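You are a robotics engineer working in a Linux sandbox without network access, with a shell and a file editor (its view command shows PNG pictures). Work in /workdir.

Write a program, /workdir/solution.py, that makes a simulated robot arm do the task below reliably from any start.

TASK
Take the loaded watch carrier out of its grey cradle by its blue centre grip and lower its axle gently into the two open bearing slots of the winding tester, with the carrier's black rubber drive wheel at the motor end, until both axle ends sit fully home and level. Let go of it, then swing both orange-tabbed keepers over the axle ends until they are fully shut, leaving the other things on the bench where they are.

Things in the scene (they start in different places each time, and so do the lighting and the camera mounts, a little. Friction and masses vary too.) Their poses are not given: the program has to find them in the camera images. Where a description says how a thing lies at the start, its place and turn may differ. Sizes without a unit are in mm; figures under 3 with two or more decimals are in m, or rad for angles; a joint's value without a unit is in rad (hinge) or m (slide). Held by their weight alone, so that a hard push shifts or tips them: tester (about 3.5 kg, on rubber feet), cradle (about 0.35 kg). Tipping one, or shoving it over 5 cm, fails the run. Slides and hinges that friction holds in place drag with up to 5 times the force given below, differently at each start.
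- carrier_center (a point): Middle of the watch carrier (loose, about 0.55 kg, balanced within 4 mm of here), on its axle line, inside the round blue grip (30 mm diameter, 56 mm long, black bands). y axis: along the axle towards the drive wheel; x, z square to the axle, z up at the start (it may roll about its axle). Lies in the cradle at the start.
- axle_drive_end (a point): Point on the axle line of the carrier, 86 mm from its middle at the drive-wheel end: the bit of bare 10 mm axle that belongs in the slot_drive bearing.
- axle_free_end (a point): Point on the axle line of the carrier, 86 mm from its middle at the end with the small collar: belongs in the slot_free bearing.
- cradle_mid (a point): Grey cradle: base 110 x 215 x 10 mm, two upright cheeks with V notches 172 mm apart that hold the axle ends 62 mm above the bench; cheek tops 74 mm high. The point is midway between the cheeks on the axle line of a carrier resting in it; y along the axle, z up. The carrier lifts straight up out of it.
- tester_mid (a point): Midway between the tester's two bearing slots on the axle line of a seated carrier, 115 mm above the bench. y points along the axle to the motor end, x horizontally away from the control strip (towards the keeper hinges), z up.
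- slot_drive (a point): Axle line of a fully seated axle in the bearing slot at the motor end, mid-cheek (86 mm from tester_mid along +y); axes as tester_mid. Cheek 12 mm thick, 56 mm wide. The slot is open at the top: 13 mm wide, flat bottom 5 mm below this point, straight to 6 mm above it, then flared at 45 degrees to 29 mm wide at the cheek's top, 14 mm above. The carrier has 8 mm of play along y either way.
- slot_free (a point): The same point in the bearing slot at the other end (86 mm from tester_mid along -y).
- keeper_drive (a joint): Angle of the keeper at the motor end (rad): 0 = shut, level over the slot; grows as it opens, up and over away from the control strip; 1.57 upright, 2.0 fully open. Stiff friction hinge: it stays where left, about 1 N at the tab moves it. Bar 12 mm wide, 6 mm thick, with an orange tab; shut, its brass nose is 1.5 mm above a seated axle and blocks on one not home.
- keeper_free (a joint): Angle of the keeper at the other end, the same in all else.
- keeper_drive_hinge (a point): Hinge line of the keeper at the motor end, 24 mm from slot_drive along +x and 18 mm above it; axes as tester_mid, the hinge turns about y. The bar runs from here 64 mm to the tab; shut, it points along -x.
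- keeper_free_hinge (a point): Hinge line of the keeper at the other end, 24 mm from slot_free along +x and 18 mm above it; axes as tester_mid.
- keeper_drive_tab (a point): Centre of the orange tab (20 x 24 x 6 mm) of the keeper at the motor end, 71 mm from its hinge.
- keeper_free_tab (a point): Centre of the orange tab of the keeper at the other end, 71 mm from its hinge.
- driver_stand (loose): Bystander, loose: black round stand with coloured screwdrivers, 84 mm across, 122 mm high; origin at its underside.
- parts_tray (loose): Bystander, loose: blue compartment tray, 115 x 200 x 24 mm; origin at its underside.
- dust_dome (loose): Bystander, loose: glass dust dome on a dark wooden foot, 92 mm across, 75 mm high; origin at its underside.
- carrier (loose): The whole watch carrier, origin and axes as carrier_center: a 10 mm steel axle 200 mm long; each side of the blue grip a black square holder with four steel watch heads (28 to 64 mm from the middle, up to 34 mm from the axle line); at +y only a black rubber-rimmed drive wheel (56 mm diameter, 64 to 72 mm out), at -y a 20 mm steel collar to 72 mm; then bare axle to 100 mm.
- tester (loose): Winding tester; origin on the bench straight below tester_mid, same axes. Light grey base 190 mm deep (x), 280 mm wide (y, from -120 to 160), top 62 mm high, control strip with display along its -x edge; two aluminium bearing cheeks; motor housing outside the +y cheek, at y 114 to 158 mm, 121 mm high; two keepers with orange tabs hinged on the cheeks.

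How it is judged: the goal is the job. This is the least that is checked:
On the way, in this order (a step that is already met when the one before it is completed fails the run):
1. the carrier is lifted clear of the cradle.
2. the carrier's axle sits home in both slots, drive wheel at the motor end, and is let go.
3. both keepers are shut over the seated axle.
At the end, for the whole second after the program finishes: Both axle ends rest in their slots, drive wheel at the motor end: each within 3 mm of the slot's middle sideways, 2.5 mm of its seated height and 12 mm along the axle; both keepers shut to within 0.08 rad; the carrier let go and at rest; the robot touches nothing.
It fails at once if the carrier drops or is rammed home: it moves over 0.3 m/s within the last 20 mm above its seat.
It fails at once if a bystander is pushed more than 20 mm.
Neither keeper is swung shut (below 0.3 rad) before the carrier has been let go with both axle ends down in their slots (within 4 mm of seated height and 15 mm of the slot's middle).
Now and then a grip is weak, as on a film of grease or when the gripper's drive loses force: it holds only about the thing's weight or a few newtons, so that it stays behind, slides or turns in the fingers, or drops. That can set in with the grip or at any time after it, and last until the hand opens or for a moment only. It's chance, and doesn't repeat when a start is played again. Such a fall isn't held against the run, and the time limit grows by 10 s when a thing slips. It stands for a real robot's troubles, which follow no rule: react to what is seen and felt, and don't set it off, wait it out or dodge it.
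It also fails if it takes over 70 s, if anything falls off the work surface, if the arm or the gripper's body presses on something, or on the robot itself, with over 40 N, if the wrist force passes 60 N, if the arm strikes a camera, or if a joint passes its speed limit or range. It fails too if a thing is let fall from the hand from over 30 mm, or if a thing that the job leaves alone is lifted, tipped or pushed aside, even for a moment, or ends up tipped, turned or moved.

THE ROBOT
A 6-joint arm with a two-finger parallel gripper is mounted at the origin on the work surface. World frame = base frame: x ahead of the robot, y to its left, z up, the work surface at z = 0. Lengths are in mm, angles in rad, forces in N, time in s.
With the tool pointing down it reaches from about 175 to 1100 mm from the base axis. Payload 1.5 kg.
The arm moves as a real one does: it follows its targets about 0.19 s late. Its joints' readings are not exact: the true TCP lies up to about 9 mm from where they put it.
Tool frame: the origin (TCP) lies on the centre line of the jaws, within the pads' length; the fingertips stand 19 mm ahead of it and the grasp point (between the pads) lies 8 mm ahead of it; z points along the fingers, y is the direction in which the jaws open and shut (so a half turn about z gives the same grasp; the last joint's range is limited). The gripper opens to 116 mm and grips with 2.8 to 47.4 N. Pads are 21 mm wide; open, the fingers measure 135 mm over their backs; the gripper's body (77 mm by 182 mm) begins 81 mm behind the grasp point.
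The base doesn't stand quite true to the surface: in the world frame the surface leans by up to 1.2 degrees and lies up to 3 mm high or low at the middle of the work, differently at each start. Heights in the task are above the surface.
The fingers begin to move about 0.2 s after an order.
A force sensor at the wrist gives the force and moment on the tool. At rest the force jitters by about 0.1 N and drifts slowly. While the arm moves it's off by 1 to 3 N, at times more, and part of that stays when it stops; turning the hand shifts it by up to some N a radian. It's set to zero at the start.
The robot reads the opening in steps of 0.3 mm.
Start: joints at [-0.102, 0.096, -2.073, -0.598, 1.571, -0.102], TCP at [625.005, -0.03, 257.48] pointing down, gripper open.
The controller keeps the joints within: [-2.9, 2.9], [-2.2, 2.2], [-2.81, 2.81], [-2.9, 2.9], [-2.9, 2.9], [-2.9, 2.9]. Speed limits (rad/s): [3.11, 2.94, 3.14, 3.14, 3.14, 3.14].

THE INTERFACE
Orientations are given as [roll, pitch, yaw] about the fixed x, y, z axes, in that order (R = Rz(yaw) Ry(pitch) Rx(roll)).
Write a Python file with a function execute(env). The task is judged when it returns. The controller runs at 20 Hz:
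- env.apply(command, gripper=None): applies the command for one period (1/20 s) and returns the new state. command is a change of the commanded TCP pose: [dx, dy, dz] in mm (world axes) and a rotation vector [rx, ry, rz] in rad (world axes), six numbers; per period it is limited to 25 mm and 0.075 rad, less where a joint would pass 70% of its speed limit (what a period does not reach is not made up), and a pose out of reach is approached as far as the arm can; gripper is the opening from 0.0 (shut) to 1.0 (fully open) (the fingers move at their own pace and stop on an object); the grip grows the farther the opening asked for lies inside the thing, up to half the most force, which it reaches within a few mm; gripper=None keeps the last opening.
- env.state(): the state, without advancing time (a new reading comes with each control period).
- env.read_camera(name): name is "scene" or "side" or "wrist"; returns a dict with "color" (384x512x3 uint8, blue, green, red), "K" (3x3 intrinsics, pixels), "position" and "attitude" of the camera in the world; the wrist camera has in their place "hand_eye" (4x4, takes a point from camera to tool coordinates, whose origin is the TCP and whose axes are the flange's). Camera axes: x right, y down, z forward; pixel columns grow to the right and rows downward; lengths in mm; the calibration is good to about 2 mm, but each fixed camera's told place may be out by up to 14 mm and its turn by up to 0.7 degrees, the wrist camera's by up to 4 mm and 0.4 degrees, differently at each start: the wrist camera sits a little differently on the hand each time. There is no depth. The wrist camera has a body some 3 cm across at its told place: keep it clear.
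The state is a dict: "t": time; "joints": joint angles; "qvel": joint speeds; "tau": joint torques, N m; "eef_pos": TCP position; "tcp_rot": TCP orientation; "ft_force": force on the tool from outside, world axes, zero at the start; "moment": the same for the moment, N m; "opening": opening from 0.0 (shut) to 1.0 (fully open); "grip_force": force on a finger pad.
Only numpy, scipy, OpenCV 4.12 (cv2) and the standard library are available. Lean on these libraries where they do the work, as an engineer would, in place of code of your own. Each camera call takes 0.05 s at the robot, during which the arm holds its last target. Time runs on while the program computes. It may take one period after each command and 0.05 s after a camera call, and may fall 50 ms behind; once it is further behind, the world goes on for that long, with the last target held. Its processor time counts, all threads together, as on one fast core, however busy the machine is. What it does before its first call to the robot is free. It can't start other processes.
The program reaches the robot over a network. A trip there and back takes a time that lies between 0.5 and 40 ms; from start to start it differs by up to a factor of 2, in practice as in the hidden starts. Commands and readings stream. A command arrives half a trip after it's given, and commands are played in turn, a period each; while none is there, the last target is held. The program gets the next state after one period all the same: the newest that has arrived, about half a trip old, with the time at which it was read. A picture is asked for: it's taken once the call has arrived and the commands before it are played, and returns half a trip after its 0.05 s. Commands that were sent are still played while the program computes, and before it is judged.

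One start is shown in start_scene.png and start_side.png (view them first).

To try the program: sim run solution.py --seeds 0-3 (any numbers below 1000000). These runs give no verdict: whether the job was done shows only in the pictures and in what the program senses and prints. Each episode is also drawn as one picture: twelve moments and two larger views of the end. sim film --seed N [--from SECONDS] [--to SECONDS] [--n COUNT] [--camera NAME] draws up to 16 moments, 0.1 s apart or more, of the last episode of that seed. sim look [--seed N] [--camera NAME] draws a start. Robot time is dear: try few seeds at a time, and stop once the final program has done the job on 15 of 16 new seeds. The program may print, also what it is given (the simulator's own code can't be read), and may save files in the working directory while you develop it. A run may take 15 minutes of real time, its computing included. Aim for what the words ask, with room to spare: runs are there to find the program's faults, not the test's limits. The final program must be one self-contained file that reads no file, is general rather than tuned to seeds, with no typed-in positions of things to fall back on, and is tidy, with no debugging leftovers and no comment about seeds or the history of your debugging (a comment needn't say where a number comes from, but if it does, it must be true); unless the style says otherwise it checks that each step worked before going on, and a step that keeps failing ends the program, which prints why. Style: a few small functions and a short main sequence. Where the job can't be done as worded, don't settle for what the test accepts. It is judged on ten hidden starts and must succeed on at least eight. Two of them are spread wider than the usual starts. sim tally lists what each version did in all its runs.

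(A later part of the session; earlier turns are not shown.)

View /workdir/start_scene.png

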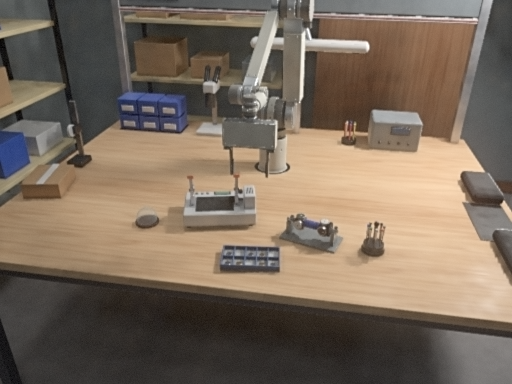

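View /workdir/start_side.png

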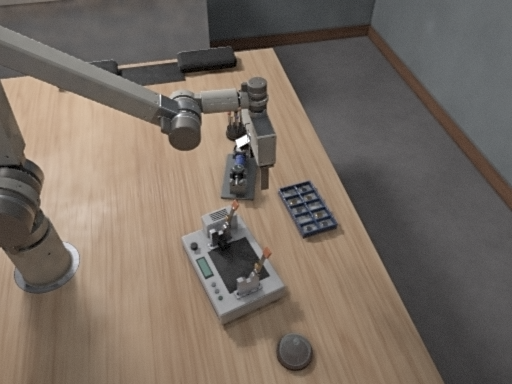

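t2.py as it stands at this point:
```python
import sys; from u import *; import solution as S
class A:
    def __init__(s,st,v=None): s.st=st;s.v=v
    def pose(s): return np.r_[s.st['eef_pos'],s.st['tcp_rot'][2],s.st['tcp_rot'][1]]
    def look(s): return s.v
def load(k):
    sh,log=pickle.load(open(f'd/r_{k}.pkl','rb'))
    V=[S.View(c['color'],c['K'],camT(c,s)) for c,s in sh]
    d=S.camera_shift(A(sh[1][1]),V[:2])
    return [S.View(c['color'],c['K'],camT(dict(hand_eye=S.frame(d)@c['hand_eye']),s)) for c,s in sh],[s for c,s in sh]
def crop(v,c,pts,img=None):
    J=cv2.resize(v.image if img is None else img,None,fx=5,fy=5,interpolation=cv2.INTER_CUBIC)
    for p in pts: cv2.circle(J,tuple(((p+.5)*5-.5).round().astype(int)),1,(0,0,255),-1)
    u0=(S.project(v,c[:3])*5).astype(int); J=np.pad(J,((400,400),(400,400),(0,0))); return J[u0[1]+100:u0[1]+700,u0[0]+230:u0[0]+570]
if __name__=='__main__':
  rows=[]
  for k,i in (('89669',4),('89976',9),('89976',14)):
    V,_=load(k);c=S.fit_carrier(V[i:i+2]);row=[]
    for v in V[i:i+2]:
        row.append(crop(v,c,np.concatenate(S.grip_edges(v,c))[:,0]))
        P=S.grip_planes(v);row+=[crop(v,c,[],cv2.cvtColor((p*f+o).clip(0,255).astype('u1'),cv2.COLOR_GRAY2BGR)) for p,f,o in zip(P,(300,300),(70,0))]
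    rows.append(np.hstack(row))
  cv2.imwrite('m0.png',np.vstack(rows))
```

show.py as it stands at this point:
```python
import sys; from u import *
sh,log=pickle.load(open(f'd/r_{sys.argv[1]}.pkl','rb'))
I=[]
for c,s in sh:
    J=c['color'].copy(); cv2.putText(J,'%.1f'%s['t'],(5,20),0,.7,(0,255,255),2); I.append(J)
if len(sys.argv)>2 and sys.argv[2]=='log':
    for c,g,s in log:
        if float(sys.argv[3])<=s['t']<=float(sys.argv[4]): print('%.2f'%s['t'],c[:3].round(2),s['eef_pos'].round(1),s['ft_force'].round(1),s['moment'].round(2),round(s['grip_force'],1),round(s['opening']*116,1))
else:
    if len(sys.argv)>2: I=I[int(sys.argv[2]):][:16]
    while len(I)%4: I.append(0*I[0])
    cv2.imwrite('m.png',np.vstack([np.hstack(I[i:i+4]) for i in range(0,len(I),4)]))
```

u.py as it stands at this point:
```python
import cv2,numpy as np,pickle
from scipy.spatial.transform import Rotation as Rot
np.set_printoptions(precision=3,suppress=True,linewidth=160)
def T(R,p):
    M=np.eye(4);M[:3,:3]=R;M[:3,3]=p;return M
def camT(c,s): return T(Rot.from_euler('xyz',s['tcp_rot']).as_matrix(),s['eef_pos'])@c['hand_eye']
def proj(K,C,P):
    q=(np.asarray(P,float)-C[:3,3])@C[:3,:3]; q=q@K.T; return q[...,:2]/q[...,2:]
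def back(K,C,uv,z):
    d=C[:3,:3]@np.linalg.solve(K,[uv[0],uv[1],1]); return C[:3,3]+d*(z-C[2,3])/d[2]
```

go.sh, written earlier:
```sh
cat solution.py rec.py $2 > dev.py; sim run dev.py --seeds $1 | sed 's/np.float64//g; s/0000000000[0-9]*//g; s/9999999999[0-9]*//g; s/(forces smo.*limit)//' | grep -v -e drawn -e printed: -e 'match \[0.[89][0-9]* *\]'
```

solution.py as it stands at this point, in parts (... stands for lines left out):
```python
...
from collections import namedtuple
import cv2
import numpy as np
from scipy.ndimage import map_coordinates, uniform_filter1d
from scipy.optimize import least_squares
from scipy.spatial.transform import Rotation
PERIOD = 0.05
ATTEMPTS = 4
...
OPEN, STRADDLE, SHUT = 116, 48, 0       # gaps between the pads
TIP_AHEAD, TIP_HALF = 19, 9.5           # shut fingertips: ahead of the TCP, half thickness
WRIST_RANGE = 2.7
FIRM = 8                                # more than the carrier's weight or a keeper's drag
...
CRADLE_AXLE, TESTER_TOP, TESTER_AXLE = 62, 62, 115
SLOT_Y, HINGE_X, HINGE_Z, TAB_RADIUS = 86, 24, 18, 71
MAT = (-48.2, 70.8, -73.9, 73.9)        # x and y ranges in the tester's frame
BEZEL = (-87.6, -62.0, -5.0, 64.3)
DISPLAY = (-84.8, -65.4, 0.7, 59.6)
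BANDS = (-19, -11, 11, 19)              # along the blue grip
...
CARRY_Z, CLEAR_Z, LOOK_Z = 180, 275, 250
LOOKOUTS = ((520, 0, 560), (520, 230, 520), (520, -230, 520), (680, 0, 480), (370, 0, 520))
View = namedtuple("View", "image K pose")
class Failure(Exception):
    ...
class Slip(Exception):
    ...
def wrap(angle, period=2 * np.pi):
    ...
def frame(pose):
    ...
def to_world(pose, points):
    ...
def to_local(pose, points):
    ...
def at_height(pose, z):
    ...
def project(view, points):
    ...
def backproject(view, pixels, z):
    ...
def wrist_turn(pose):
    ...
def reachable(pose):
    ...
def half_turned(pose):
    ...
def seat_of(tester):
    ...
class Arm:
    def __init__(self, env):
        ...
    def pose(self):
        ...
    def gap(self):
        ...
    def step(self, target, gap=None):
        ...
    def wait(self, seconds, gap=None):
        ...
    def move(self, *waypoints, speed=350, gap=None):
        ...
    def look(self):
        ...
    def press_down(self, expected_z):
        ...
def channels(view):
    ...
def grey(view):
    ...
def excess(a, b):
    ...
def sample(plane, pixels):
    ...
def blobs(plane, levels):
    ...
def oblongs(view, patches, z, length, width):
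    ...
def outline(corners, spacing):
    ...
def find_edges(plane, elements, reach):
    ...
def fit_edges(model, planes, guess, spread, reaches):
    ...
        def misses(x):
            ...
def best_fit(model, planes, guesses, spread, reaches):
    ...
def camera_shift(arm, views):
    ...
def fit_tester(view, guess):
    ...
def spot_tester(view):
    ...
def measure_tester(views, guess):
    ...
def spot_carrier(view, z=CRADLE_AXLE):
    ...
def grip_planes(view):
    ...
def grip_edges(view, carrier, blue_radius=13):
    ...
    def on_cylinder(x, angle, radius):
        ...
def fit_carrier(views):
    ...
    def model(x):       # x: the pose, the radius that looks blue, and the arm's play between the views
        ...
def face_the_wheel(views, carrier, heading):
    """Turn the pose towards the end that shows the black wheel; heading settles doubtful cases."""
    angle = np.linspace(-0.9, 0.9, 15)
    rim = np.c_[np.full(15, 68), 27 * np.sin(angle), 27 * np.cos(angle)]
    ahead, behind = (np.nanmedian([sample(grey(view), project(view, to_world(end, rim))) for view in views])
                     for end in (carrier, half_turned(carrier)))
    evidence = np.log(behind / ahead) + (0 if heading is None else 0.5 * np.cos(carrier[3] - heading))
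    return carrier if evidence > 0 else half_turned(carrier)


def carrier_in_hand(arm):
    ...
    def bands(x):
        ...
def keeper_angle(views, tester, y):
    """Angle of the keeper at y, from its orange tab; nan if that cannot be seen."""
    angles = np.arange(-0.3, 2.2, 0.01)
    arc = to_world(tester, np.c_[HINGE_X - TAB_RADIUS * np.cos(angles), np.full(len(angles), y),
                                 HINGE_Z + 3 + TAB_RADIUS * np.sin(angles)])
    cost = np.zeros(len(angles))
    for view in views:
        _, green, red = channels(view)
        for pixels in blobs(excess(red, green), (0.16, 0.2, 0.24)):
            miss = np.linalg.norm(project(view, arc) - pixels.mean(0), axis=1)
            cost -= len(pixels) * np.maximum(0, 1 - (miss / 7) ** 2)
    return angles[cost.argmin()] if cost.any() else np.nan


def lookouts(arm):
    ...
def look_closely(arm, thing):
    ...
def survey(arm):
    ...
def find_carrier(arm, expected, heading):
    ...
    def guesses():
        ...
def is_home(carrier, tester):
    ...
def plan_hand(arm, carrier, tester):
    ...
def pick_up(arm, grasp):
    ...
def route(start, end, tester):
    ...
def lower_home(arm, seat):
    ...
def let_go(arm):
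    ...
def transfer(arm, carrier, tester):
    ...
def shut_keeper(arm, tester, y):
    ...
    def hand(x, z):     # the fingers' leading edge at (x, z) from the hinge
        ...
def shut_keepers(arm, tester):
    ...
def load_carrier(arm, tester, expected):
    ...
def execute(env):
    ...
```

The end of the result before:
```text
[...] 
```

```bash
cd /workdir; cat > t8.py <<'E'
from t2 import *
import glob
S.print=lambda *a:None
keys=[f[4:-4] for f in sorted(glob.glob('d/r_*.pkl')) if f[4:-4] not in('48879','1789')]
data=[]
for k in keys:
    V,st=load(k)
    for vs in (V[4:6],V[9:11]):
        c=S.fit_carrier(vs)
        if np.sin(c[3])<0:c=S.half_turned(c)
        data.append((vs,c))
pickle.dump([([tuple(v) for v in vs],c) for vs,c in data],open('d/ends.pk','wb'))
rows=[]
for vs,c in data[0::2][:12]+data[1::2][:4]:
    X,Y=np.meshgrid(np.arange(105,-105,-1/2.2),np.arange(45,-45,-1/2.2))
    o=[]
    for v in vs:
        uv=S.project(v,S.to_world(c,np.stack([X,Y,0*X+20],-1))).astype('f4')
        o.append(cv2.convertScaleAbs(cv2.remap(v.image,uv[...,0],uv[...,1],cv2.INTER_CUBIC),alpha=1.5))
    rows.append(np.hstack(o))
cv2.imwrite('m.png',np.hstack([np.vstack(rows[:8]),np.vstack(rows[8:])]))
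E
python3 t8.py
```

View /workdir/m.png

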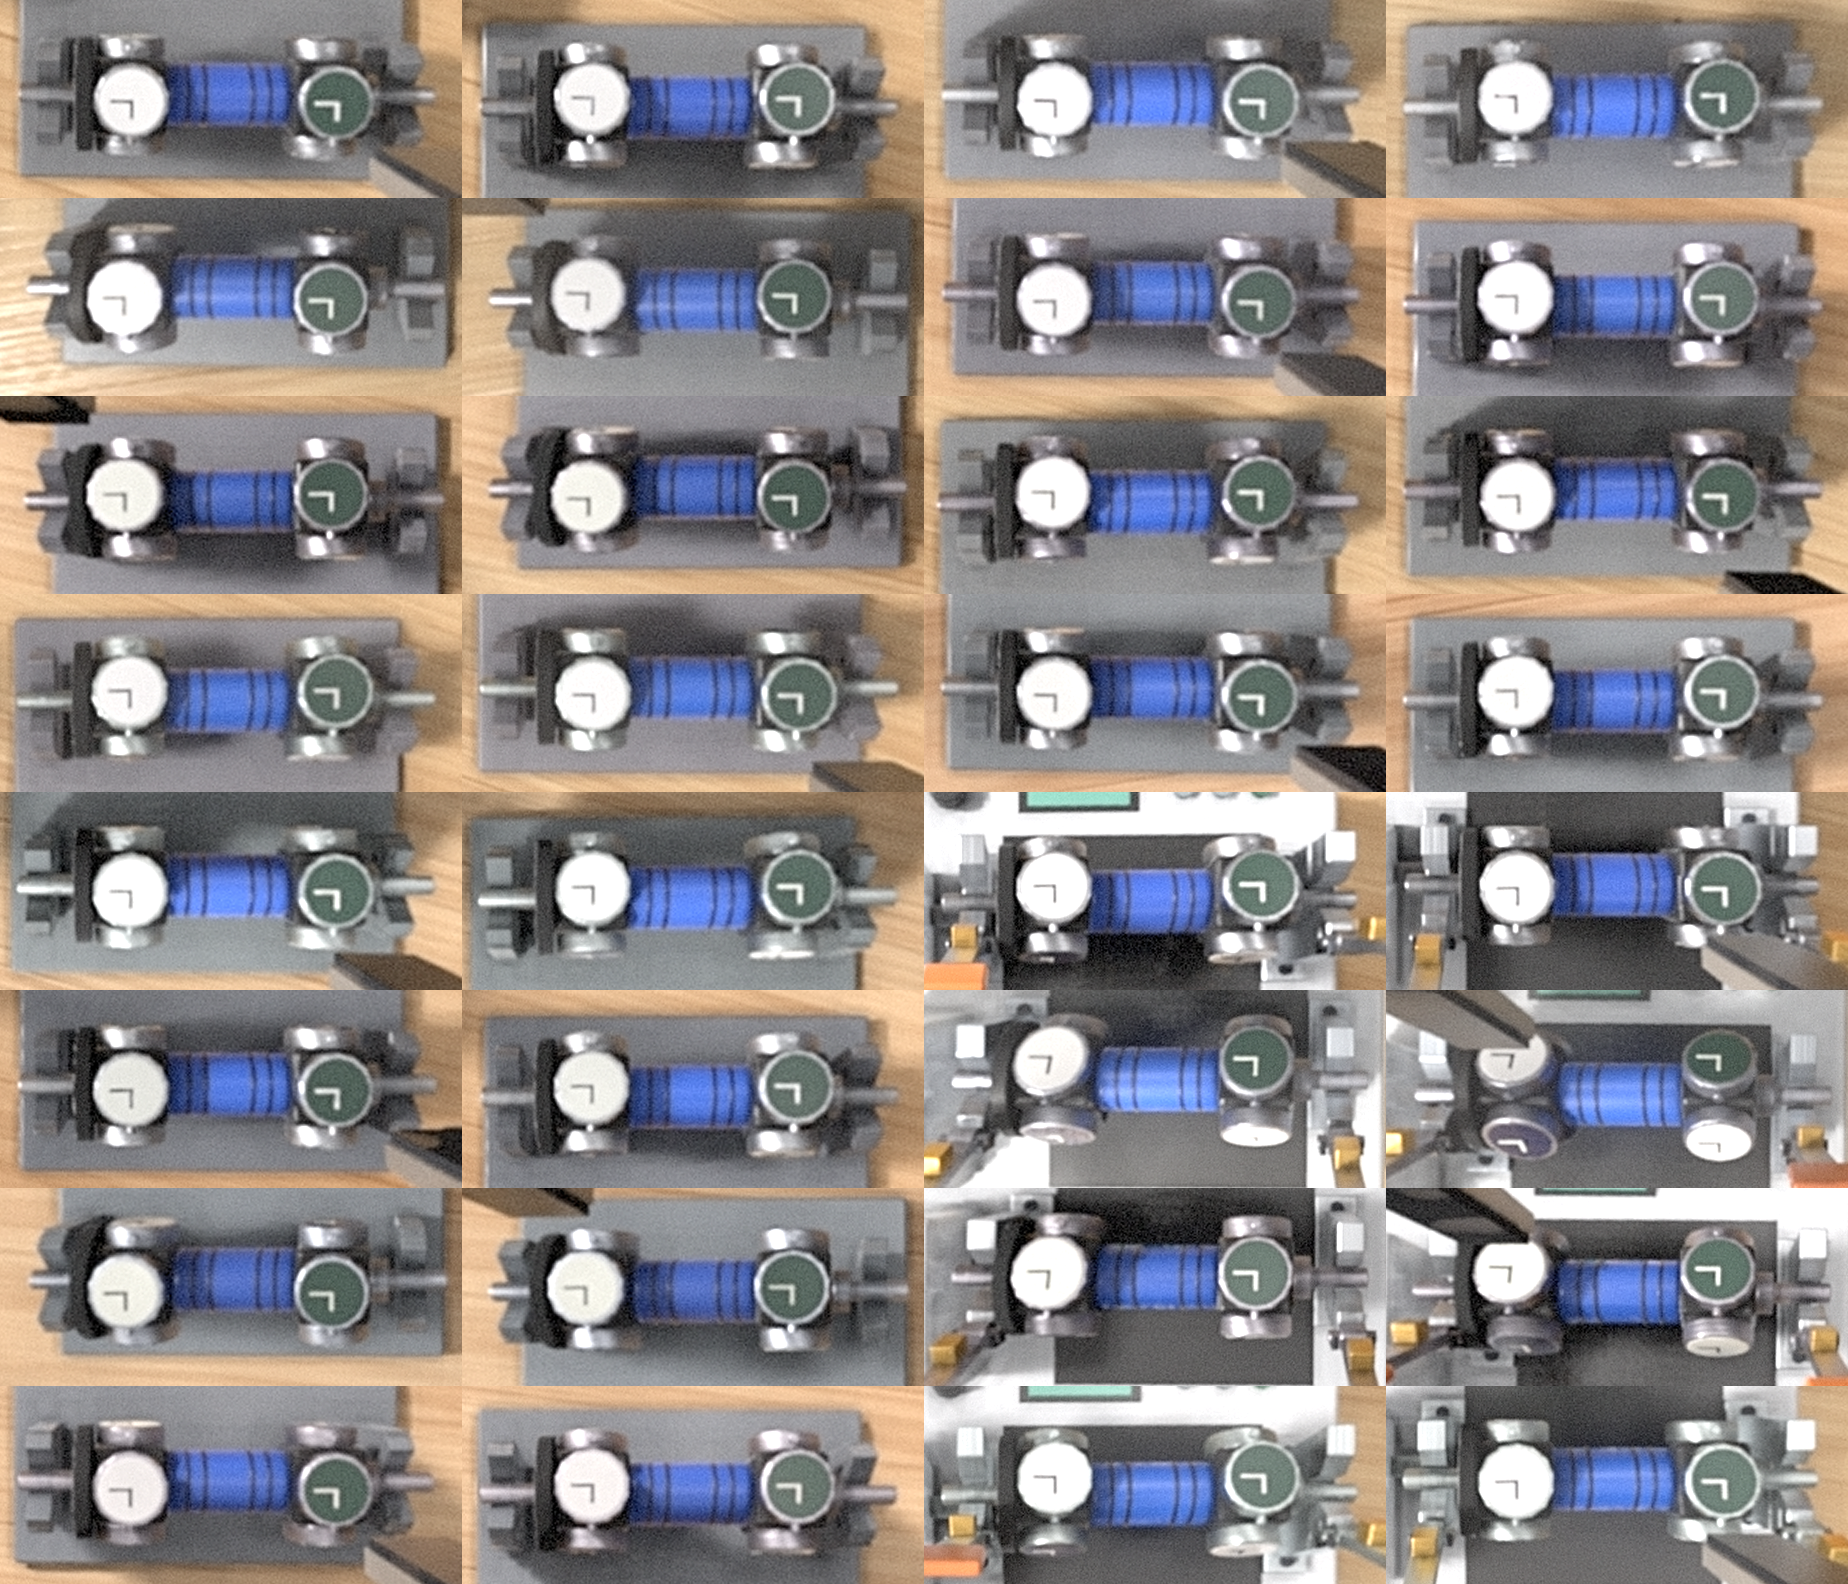

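```bash
cd /workdir; cat > t9.py <<'E'
from t2 import *
data=[([S.View(*v) for v in vs],c) for vs,c in pickle.load(open('d/ends.pk','rb'))]
G=[[S.grey(v) for v in vs] for vs,c in data]
for xs in([68],[67,69,71],[69,71],[70]):
 for amp in(.9,1.3):
  for pc in(50,75,90,97,'mean'):
    a,x=np.meshgrid(np.linspace(-amp,amp,25),xs);rim=np.stack([x,27*np.sin(a),27*np.cos(a)],-1).reshape(-1,3)
    E=[]
    for (vs,c),g in zip(data,G):
        f=(lambda z:np.nanmean(z)) if pc=='mean' else (lambda z:np.nanpercentile(z,pc))
        A_,B=(f([S.sample(p,S.project(v,S.to_world(e,rim))) for v,p in zip(vs,g)]) for e in(c,S.half_turned(c)));E.append(np.log(B/A_))
    E=np.array(E);print(xs,amp,pc,'cradle min %.2f mean %.2f | tester min %.2f mean %.2f'%(E[::2].min(),E[::2].mean(),E[1::2].min(),E[1::2].mean()))
E
python3 t9.py
```

```text
[68] 0.9 50 cradle min 0.02 mean 0.18 | tester min -0.16 mean 0.29
[68] 0.9 75 cradle min 0.15 mean 0.41 | tester min -0.03 mean 0.38
[68] 0.9 90 cradle min 0.16 mean 0.57 | tester min -0.05 mean 0.57
[68] 0.9 97 cradle min 0.16 mean 0.63 | tester min -0.07 mean 0.66
[68] 0.9 mean cradle min 0.10 mean 0.29 | tester min -0.03 mean 0.38
[68] 1.3 50 cradle min 0.09 mean 0.26 | tester min -0.15 mean 0.34
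[68] 1.3 75 cradle min 0.15 mean 0.51 | tester min -0.10 mean 0.45
[68] 1.3 90 cradle min 0.14 mean 0.54 | tester min -0.23 mean 0.62
[68] 1.3 97 cradle min -0.26 mean 0.30 | tester min -0.62 mean 0.48
[68] 1.3 mean cradle min 0.06 mean 0.33 | tester min -0.18 mean 0.44
[67, 69, 71] 0.9 50 cradle min 0.02 mean 0.16 | tester min -0.06 mean 0.29
[67, 69, 71] 0.9 75 cradle min -0.07 mean 0.30 | tester min -0.01 mean 0.34
[67, 69, 71] 0.9 90 cradle min 0.01 mean 0.34 | tester min 0.12 mean 0.39
[67, 69, 71] 0.9 97 cradle min 0.07 mean 0.27 | tester min 0.23 mean 0.48
[67, 69, 71] 0.9 mean cradle min 0.01 mean 0.19 | tester min 0.02 mean 0.33
[67, 69, 71] 1.3 50 cradle min 0.07 mean 0.21 | tester min -0.01 mean 0.33
[67, 69, 71] 1.3 75 cradle min 0.08 mean 0.36 | tester min 0.01 mean 0.36
[67, 69, 71] 1.3 90 cradle min 0.01 mean 0.28 | tester min 0.14 mean 0.48
[67, 69, 71] 1.3 97 cradle min -0.30 mean 0.13 | tester min 0.01 mean 0.37
[67, 69, 71] 1.3 mean cradle min 0.01 mean 0.22 | tester min 0.06 mean 0.37
[69, 71] 0.9 50 cradle min -0.14 mean 0.14 | tester min -0.08 mean 0.27
[69, 71] 0.9 75 cradle min -0.15 mean 0.25 | tester min 0.00 mean 0.29
[69, 71] 0.9 90 cradle min -0.02 mean 0.27 | tester min 0.02 mean 0.32
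[69, 71] 0.9 97 cradle min 0.03 mean 0.24 | tester min 0.11 mean 0.39
[69, 71] 0.9 mean cradle min -0.08 mean 0.16 | tester min 0.00 mean 0.30
[69, 71] 1.3 50 cradle min -0.12 mean 0.16 | tester min -0.03 mean 0.31
[69, 71] 1.3 75 cradle min -0.01 mean 0.29 | tester min -0.01 mean 0.32
[69, 71] 1.3 90 cradle min -0.02 mean 0.22 | tester min 0.13 mean 0.40
[69, 71] 1.3 97 cradle min -0.31 mean 0.13 | tester min 0.03 mean 0.28
[69, 71] 1.3 mean cradle min -0.00 mean 0.18 | tester min 0.02 mean 0.33
[70] 0.9 50 cradle min -0.05 mean 0.16 | tester min -0.05 mean 0.34
[70] 0.9 75 cradle min 0.08 mean 0.36 | tester min 0.05 mean 0.44
[70] 0.9 90 cradle min 0.13 mean 0.47 | tester min 0.04 mean 0.54
[70] 0.9 97 cradle min 0.10 mean 0.50 | tester min 0.17 mean 0.68
[70] 0.9 mean cradle min 0.04 mean 0.24 | tester min 0.04 mean 0.43
[70] 1.3 50 cradle min 0.01 mean 0.21 | tester min -0.02 mean 0.38
[70] 1.3 75 cradle min 0.13 mean 0.41 | tester min 0.06 mean 0.46
[70] 1.3 90 cradle min 0.05 mean 0.39 | tester min 0.18 mean 0.57
[70] 1.3 97 cradle min -0.27 mean 0.21 | tester min 0.05 mean 0.35
[70] 1.3 mean cradle min 0.02 mean 0.25 | tester min 0.08 mean 0.44
```

```bash
cd /workdir; cat > t9.py <<'E'
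from t2 import *
data=[([S.View(*v) for v in vs],c) for vs,c in pickle.load(open('d/ends.pk','rb'))]
G=[[S.grey(v) for v in vs] for vs,c in data]
res=[]
for r in (12,16,20,24,27):
 for xs in([62,64],[64,66],[65,67],[66,68],[64,66,68],[68,70]):
  for a0,a1 in((0,1.5),(.6,1.5),(.9,1.5),(.6,1.1),(0,.9),(1.3,1.6)):
   a=np.linspace(a0,a1,8);a,x=np.meshgrid(np.r_[a,-a],xs);rim=np.stack([x,r*np.sin(a),r*np.cos(a)],-1).reshape(-1,3)
   Z=[[np.array([S.sample(p,S.project(v,S.to_world(e,rim))) for v,p in zip(vs,g)]) for e in(c,S.half_turned(c))] for (vs,c),g in zip(data,G)]
   for pc in(10,25,50,75):
    E=np.array([np.log((np.nanpercentile(b,pc)+.02)/(np.nanpercentile(a,pc)+.02)) for a,b in Z])
    res.append((E[::2].min(),E[::2].mean(),E[::2].std(),E[1::2].min(),E[1::2].mean(),r,xs,a0,a1,pc))
for r in sorted(res,reverse=True)[:12]+sorted(res,key=lambda r:-r[1]/r[2])[:8]:print(np.array(r[:5]),r[5:])
E
python3 t9.py
```

```text
[ 0.336  0.759  0.427 -0.547  0.836] (24, [65, 67], 1.3, 1.6, 50)
[ 0.316  0.72   0.385 -0.516  0.929] (24, [64, 66], 1.3, 1.6, 50)
[ 0.294  0.591  0.205 -0.297  0.63 ] (24, [64, 66], 0, 1.5, 75)
[ 0.288  0.7    0.423 -0.494  0.932] (24, [64, 66], 0.9, 1.5, 50)
[ 0.286  0.683  0.371 -0.534  0.89 ] (24, [64, 66, 68], 1.3, 1.6, 50)
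[ 0.284  0.692  0.416 -0.54   0.789] (24, [66, 68], 1.3, 1.6, 50)
[ 0.28   0.526  0.16  -0.209  0.552] (24, [64, 66, 68], 0, 1.5, 75)
[ 0.262  0.531  0.196 -0.078  0.554] (24, [65, 67], 0, 1.5, 75)
[ 0.261  0.625  0.377 -0.339  0.824] (24, [64, 66, 68], 0.9, 1.5, 50)
[ 0.255  0.528  0.2   -0.369  0.49 ] (20, [65, 67], 0, 1.5, 75)
[ 0.254  0.638  0.387 -0.24   0.786] (24, [65, 67], 0.9, 1.5, 50)
[ 0.252  0.52   0.199 -0.475  0.642] (27, [65, 67], 0.9, 1.5, 50)
[ 0.165  0.586  0.157 -0.069  0.56 ] (24, [68, 70], 0.9, 1.5, 75)
[ 0.229  0.591  0.177 -0.291  0.623] (24, [68, 70], 1.3, 1.6, 75)
[ 0.082  0.553  0.168 -0.011  0.537] (24, [68, 70], 0.6, 1.5, 75)
[ 0.28   0.526  0.16  -0.209  0.552] (24, [64, 66, 68], 0, 1.5, 75)
[ 0.224  0.439  0.138 -0.032  0.473] (20, [65, 67], 0, 0.9, 75)
[ 0.127  0.582  0.183 -0.25   0.524] (27, [65, 67], 0.6, 1.1, 75)
[ 0.247  0.495  0.157 -0.314  0.468] (20, [64, 66, 68], 0, 1.5, 75)
[ 0.115  0.573  0.182 -0.233  0.472] (27, [66, 68], 0.6, 1.1, 75)
```

```bash
cd /workdir; python3 - <<'E'
s=open('solution.py').read()
def rep(a,b):
    global s
    assert s.count(a)==1,a
    s=s.replace(a,b)
def between(a,b,new):
    global s
    i=s.index(a);j=s.index(b,i);s=s[:i]+new+s[j:]
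between('    angle = np.linspace(-0.9, 0.9, 15)','    return carrier if evidence','''    angle, x = np.meshgrid(np.linspace(-1.5, 1.5, 16), (64, 66, 68))
    wheel = np.stack([x, 24 * np.sin(angle), 24 * np.cos(angle)], -1)
    ahead, behind = (np.nanpercentile([sample(grey(view), project(view, to_world(end, wheel)))
                                       for view in views], 75) + 0.02
                     for end in (carrier, half_turned(carrier)))
    evidence = np.log(behind / ahead) + (0 if heading is None else 0.8 * np.cos(carrier[3] - heading))
''')
rep('(0.16, 0.2, 0.24)','(0.135, 0.165, 0.195)')
open('solution.py','w').write(s)
E
cat > inj_base.py <<'E'

_apply=_Rec.apply
def _inj(s,c,gripper=None):
    if not hasattr(s,'t0'): s.t0=None; s.want=1.; s.on=None; s.done=False
    if gripper is not None: s.want=gripper
    st=s.log[-1][2] if s.log else None
    g=s.want
    if st is not None and not s.done:
        if s.t0 is None and st['grip_force']>15:
            s.t0=st['t']; s.case=CASES[s.shots[0][0]['color'].astype(int).sum()%100000]; print('CASE',s.case)
        if s.t0 is not None:
            delay,dur,gap=s.case
            if s.on is None and st['t']>s.t0+delay: s.on=st['t']; print('inject at',st['t'],st['eef_pos'])
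            if s.on is not None:
                if st['t']>s.on+dur or s.want>.35: s.done=True
                else: g=gap/116
    return _apply(s,c,g)
_Rec.apply=_inj
E
(echo "CASES={89765:(0.2,1.2,29.9),93899:(1.9,.6,30.5),21272:(3.7,.6,30.5),42854:(5.2,.6,30.5)}"; cat inj_base.py) > inj.py; sh go.sh 0-3 inj.py
```

```text
seed 0: ran (50.67 s, 0.63 s of it while the program computed)
  peaks : {'wrist_N': 22.98, 'joint_speed': 0.33}
    5.0167 shift [ 2.1   -1.186  0.981] tester [518.024 261.605 115.929  -0.287] [(1.66), (1.96)]
    8.1333 carrier [ 585.786 -149.801   60.112    1.73    -0.039] [ 181.281 -375.479  -55.817] [ 0.445 -0.039]
    CASE (0.2, 1.2, 29.9)
    inject at 11.125 [ 586.403 -149.927   61.043]
      match [0.284 0.534 0.25  0.273 0.33  0.295 0.875]
    lift [ -0.669   0.    -27.665   0.     -0.011] 0.0
    12.8 s: the carrier has left the fingers; looking for it again.
    16.3667 carrier [ 584.021 -149.587   58.471    1.728   -0.034] [ 179.527 -375.772  -57.458] [ 0.443 -0.034]
    lift [ 0.242  0.    -1.032  0.    -0.027] 23.696180284023285
    seat [-0.127  0.    -1.649  0.    -0.022] [ 0.07   0.    -1.243  0.    -0.01 ] True [ 1.845  0.474 -0.422  0.    -0.003] -0.015697164711880873
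    34.0333 carrier [518.025 261.957 115.688   1.285  -0.014] [-0.099  0.337 -0.241] [ 0.001 -0.014]
    tester [518.296 261.809 116.186  -0.286] [-0.302  0.065 -0.498]
    keeper True [ 1.314 -0.059  0.229  0.    -0.002]
    keeper True [ 1.435 -0.113 -1.235  0.001 -0.001]
    angles [(-0.00), (2.7755575615628914e-16)]
    Done: the carrier is home and both keepers are shut.
    d/r_89765.pkl
seed 1: ran (51.99 s, 0.97 s of it while the program computed)
  peaks : {'wrist_N': 22.16, 'joint_speed': 0.39}
    4.9667 shift [ 1.678  2.658 -0.37 ] tester [531.233 -85.781 112.522   0.268] [(1.98), (1.76)]
    7.8583 carrier [424.821 243.122  59.169   1.506  -0.004] [-15.527 345.34  -53.353] [-0.333 -0.004]
    CASE (1.9, 0.6, 30.5)
    lift [ 0.876  0.     1.855  0.    -0.024] 23.695922791957855
    inject at 12.65 [424.171 242.77  114.536]
    13.7 s: the carrier has left the fingers; looking for it again.
    18.75 carrier [426.011 243.134  59.969   1.477  -0.001] [-14.376 345.036 -52.554] [-0.362 -0.001]
    lift [ 0.702  0.     0.471  0.    -0.014] 23.697154819965363
    seat [ 0.9    0.     0.778  0.    -0.018] [0.838 0.    0.738 0.    0.004] True [ 2.16  -0.531  0.074  0.    -0.003] 0.03362487812186998
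      match [0.336 0.629 0.992]
    35.3833 carrier [533.59  -85.449 112.613   1.84   -0.001] [ 2.36  -0.304  0.091] [ 0.001 -0.001]
    tester [531.995 -85.727 112.696   0.269] [ 1.611 -0.156 -0.083]
    keeper True [ 1.485  0.102 -0.151  0.    -0.001]
    keeper True [ 1.444 -0.182 -0.887 -0.    -0.002]
    angles [(-0.01), (-0.02)]
    Done: the carrier is home and both keepers are shut.
    d/r_93899.pkl
seed 2: stopped at 24.70 s: the force at the wrist passed 60 N (24.7 s, 1.08 s of it while the program computed)
  peaks : {'wrist_N': 61.04, 'joint_speed': 0.44}
    4.9583 shift [ 2.75  -0.549 -2.351] tester [534.886 148.497 112.655  -0.245] [(1.89), (1.82)]
    7.6667 carrier [ 613.436 -126.197   56.816    1.251   -0.034] [ 142.808 -247.453  -55.839] [-0.075 -0.034]
    CASE (3.7, 0.6, 30.5)
    lift [-0.569  0.    -1.723  0.    -0.017] 23.679054379463196
    inject at 14.1833 [393.706 -70.7   183.142]
    15.1 s: the carrier has left the fingers; looking for it again.
      match [0.617 0.625 0.426 0.633 0.426]
    22.4167 carrier [284.134 -13.988  22.284   1.188   0.003] [-203.874 -218.434  -90.371] [-0.138  0.003]
    d/r_21272.pkl
seed 3: ran (37.99 s, 0.93 s of it while the program computed)
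  peaks : {'wrist_N': 21.31, 'joint_speed': 0.35}
    5.125 shift [-0.287 -0.135  1.05 ] tester [ 569.45  -146.928  107.058    0.05 ] [nan, (1.85)]
    8.1167 carrier [545.982 221.133  55.571   1.337   0.   ] [ -5.2   368.771 -51.486] [-0.284  0.   ]
    CASE (5.2, 0.6, 30.5)
    lift [-0.309  0.    -1.435  0.     0.004] 23.69910031557083
    inject at 16.1583 [ 498.159 -147.84   179.895]
      match [0.17  0.216 0.159 0.148 0.205 0.148 0.193 0.159 0.193 0.273 0.17  0.25 ]
    17.6 s: the carrier has left the fingers; looking for it again.
    20.7 carrier [ 570.491 -144.99   107.343    1.608   -0.009] [1.135 1.884 0.285] [-0.013 -0.009]
    tester [ 569.919 -147.306  107.279    0.051] [0.689 2.284 0.064]
    keeper True [ 1.465 -0.04  -2.077  0.    -0.001]
    keeper True [ 1.439 -0.184 -3.088  0.    -0.002]
    angles [(-0.06), (0.04)]
    Done: the carrier is home and both keepers are shut.
    d/r_42854.pkl
4 run
```

```bash
cd /workdir; sim film --seed 2 --from 14.2 --to 24.7 --n 12 --camera side; python3 show.py 21272 6; python3 show.py 21272 log 23.7 25
```

View /workdir/m.png

```text
picture: /workdir/pics/part_0_2.png
23.73 [ 0.    0.   -3.45] [315.1 -15.6 124.7] [0.6 2.  0.1] [-0.01 -0.05  0.02] 0.0 48.1
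23.77 [ 0.    0.   -1.66] [316.9 -15.6 116.2] [1.  2.8 0.1] [-0.01 -0.05  0.02] 0.0 48.1
23.82 [ 0.    0.   -0.71] [318.1 -15.5 109. ] [0.3 1.6 0.3] [-0.02 -0.04  0.03] 0.0 48.1
23.88 [ 0.    0.   -1.43] [318.9 -15.4 103.5] [-0.1  2.  -0.8] [ 0.   -0.04  0.02] 0.0 48.1
23.93 [ 0.    0.   -2.14] [319.4 -15.4  99.6] [-0.5  1.7 -1. ] [-0.01 -0.01  0.04] 0.0 48.1
23.98 [ 0.    0.   -2.86] [320.  -15.4  97.1] [-0.6  1.9 -0.6] [-0.02 -0.01  0.03] 0.0 48.1
24.02 [ 0.    0.   -3.57] [320.9 -15.6  95.5] [-0.6  2.2 -0.4] [-0.01 -0.01  0.03] 0.0 48.1
24.07 [ 0.    0.   -4.29] [322.1 -15.8  94.2] [-0.   1.9  0.2] [-0.01 -0.02  0.02] 0.0 48.1
24.12 [ 0.  0. -5.] [323.2 -16.   92.6] [0.2 2.4 0.5] [-0.01 -0.01  0.02] 0.0 48.1
24.18 [ 0.  0. -5.] [324.  -16.1  90.1] [0.2 2.6 0.5] [-0.01  0.    0.03] 0.0 48.1
24.23 [ 0.  0. -5.] [324.8 -16.2  86.9] [0.3 2.  1.1] [-0.01 -0.02  0.04] 0.0 48.1
24.27 [ 0.  0. -5.] [325.5 -16.2  83. ] [-0.2  1.5  0.1] [-0.01 -0.03  0.02] 0.0 48.1
24.32 [ 0.    0.   -4.29] [326.  -16.2  78.5] [-0.1  2.2  0.4] [ 0.01 -0.02  0.02] 0.0 48.1
24.38 [ 0.    0.   -3.57] [326.2 -16.2  73.7] [-0.3  1.8 -0.1] [-0.02 -0.02  0.03] 0.0 48.1
24.43 [ 0.    0.   -2.86] [326.3 -16.2  68.8] [-0.4  2.1  0. ] [-0.   -0.04  0.04] 0.0 48.1
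24.48 [ 0.    0.   -2.14] [326.2 -16.2  64. ] [0.2 1.6 0.6] [ 0.   -0.02  0.01] 0.0 48.1
24.52 [ 0.    0.   -1.43] [326.  -16.1  59.5] [-0.4  1.3 -0.2] [-0.   -0.03  0.02] 0.0 48.1
24.57 [ 0.    0.   -0.71] [325.6 -16.   55.7] [ 0.   1.7 -0.2] [-0.02 -0.02  0.03] 0.0 48.1
24.62 [ 0.  0. -0.] [326.2 -16.2  53.1] [-2.3  2.5 35.9] [0.59 1.81 0.03] 16.0 48.1
24.68 [0. 0. 0.] [329.  -17.1  53.1] [-8.2  0.7 65.9] [0.63 4.03 0.13] 25.8 48.1
```

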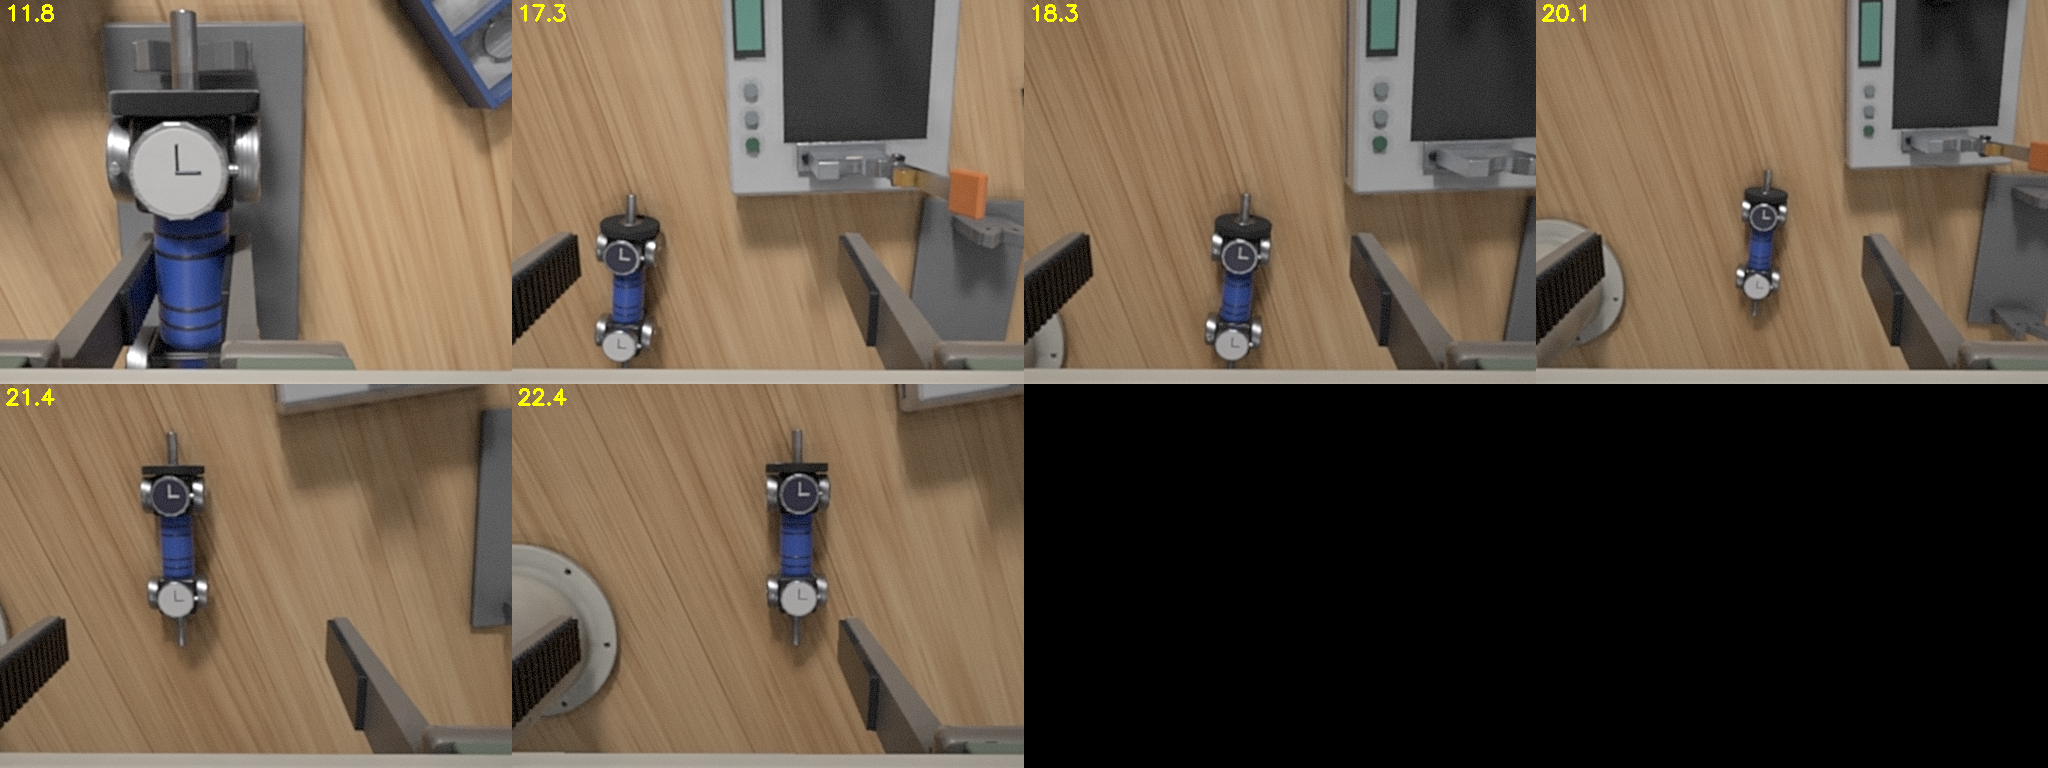

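```bash
cd /workdir; cat > k.py <<'E'
from u import *; import glob
from scipy.optimize import least_squares
sh,log=pickle.load(open('d/r_21272.pkl','rb'))
for c,g,s in log[-50::3]: print('%.2f'%s['t'],c[:3],s['eef_pos'],s['joints'],s['tcp_rot'])
L=[s for f in glob.glob('d/r_*.pkl')[:8]+['d/r_21272.pkl'] for c,g,s in pickle.load(open(f,'rb'))[1][::7]]
Q=np.array([s['joints'] for s in L]);P=np.array([s['eef_pos'] for s in L])
r=P[:,0]*np.cos(Q[:,0])+P[:,1]*np.sin(Q[:,0]);lat=-P[:,0]*np.sin(Q[:,0])+P[:,1]*np.cos(Q[:,0]);print(lat.mean(),lat.std())
a=Q[:,1];b=Q[:,1]-Q[:,2];c=b+Q[:,3];print(c.mean(),c.std())
M=np.c_[np.ones(len(a)),np.sin(a),np.cos(a),np.sin(b),np.cos(b),c-c.mean()]
for y in(r,P[:,2]): w=np.linalg.lstsq(M,y,rcond=None)[0];print(w,(M@w-y).std())
E
python3 k.py
```

```text
22.03 [0. 0. 0.] [244.891  -9.701 252.   ] [-0.303 -1.123 -2.73  -0.04   1.571 -1.479] [ 3.138 -0.     1.176]
22.18 [0. 0. 0.] [232.505  -4.393 252.617] [-0.297 -1.2   -2.74   0.02   1.571 -1.473] [ 3.132 -0.001  1.176]
22.33 [0. 0. 0.] [228.696  -2.522 251.071] [-0.294 -1.211 -2.742  0.039  1.571 -1.471] [ 3.14  -0.     1.176]
22.68 [ 5.223 -1.192  0.   ] [227.368  -1.094 250.514] [-0.29  -1.216 -2.743  0.045  1.571 -1.469] [-3.14   0.     1.179]
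22.82 [ 8.204 -1.872 -2.299] [233.121  -2.253 249.573] [-0.287 -1.187 -2.743  0.013  1.571 -1.468] [ 3.14  -0.     1.181]
22.98 [ 4.722 -1.077 -7.656] [249.764  -5.96  244.209] [-0.283 -1.085 -2.738 -0.078  1.571 -1.466] [-3.138  0.     1.183]
23.12 [  0.    0.  -12.5] [271.043 -10.893 234.865] [-0.278 -0.962 -2.736 -0.201  1.571 -1.465] [-3.139  0.     1.187]
23.27 [  0.    0.  -12.5] [284.014 -14.002 212.384] [-0.276 -0.863 -2.765 -0.335  1.571 -1.464] [ 3.138 -0.     1.188]
23.43 [  0.    0.  -12.5] [290.614 -14.416 180.603] [-0.271 -0.743 -2.803 -0.486  1.57  -1.458] [-3.139  0.001  1.187]
23.57 [ 0.     0.    -8.803] [304.551 -15.308 153.77 ] [-0.26  -0.565 -2.809 -0.66   1.569 -1.448] [-3.128  0.004  1.188]
23.73 [ 0.     0.    -3.446] [315.055 -15.637 124.682] [-0.251 -0.378 -2.81  -0.832  1.568 -1.44 ] [-3.113  0.007  1.189]
23.88 [ 0.     0.    -1.429] [318.874 -15.45  103.473] [-0.247 -0.252 -2.811 -0.947  1.567 -1.436] [-3.101  0.009  1.189]
24.02 [ 0.     0.    -3.571] [320.858 -15.565  95.51 ] [-0.246 -0.201 -2.812 -1.     1.567 -1.434] [-3.102  0.01   1.189]
24.18 [ 0.  0. -5.] [324.036 -16.065  90.117] [-0.245 -0.158 -2.812 -1.05   1.567 -1.433] [-3.11   0.009  1.188]
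24.32 [ 0.     0.    -4.286] [325.955 -16.246  78.547] [-0.244 -0.084 -2.812 -1.125  1.566 -1.432] [-3.11   0.009  1.189]
24.48 [ 0.     0.    -2.143] [326.221 -16.179  63.953] [-0.243  0.004 -2.812 -1.209  1.566 -1.432] [-3.107  0.009  1.188]
24.62 [ 0.  0. -0.] [326.22  -16.168  53.11 ] [-0.243  0.071 -2.811 -1.275  1.566 -1.431] [-3.106  0.009  1.188]
63.91734520383644 0.07560487601536885
1.571386394494719 0.004991947590045328
[ 168.396  472.816   -0.01   493.749   -0.01  -222.957] 0.0053047486776858135
[  64.628   -0.009  472.823   -0.026  493.744 -167.672] 0.0072066685842165894
```

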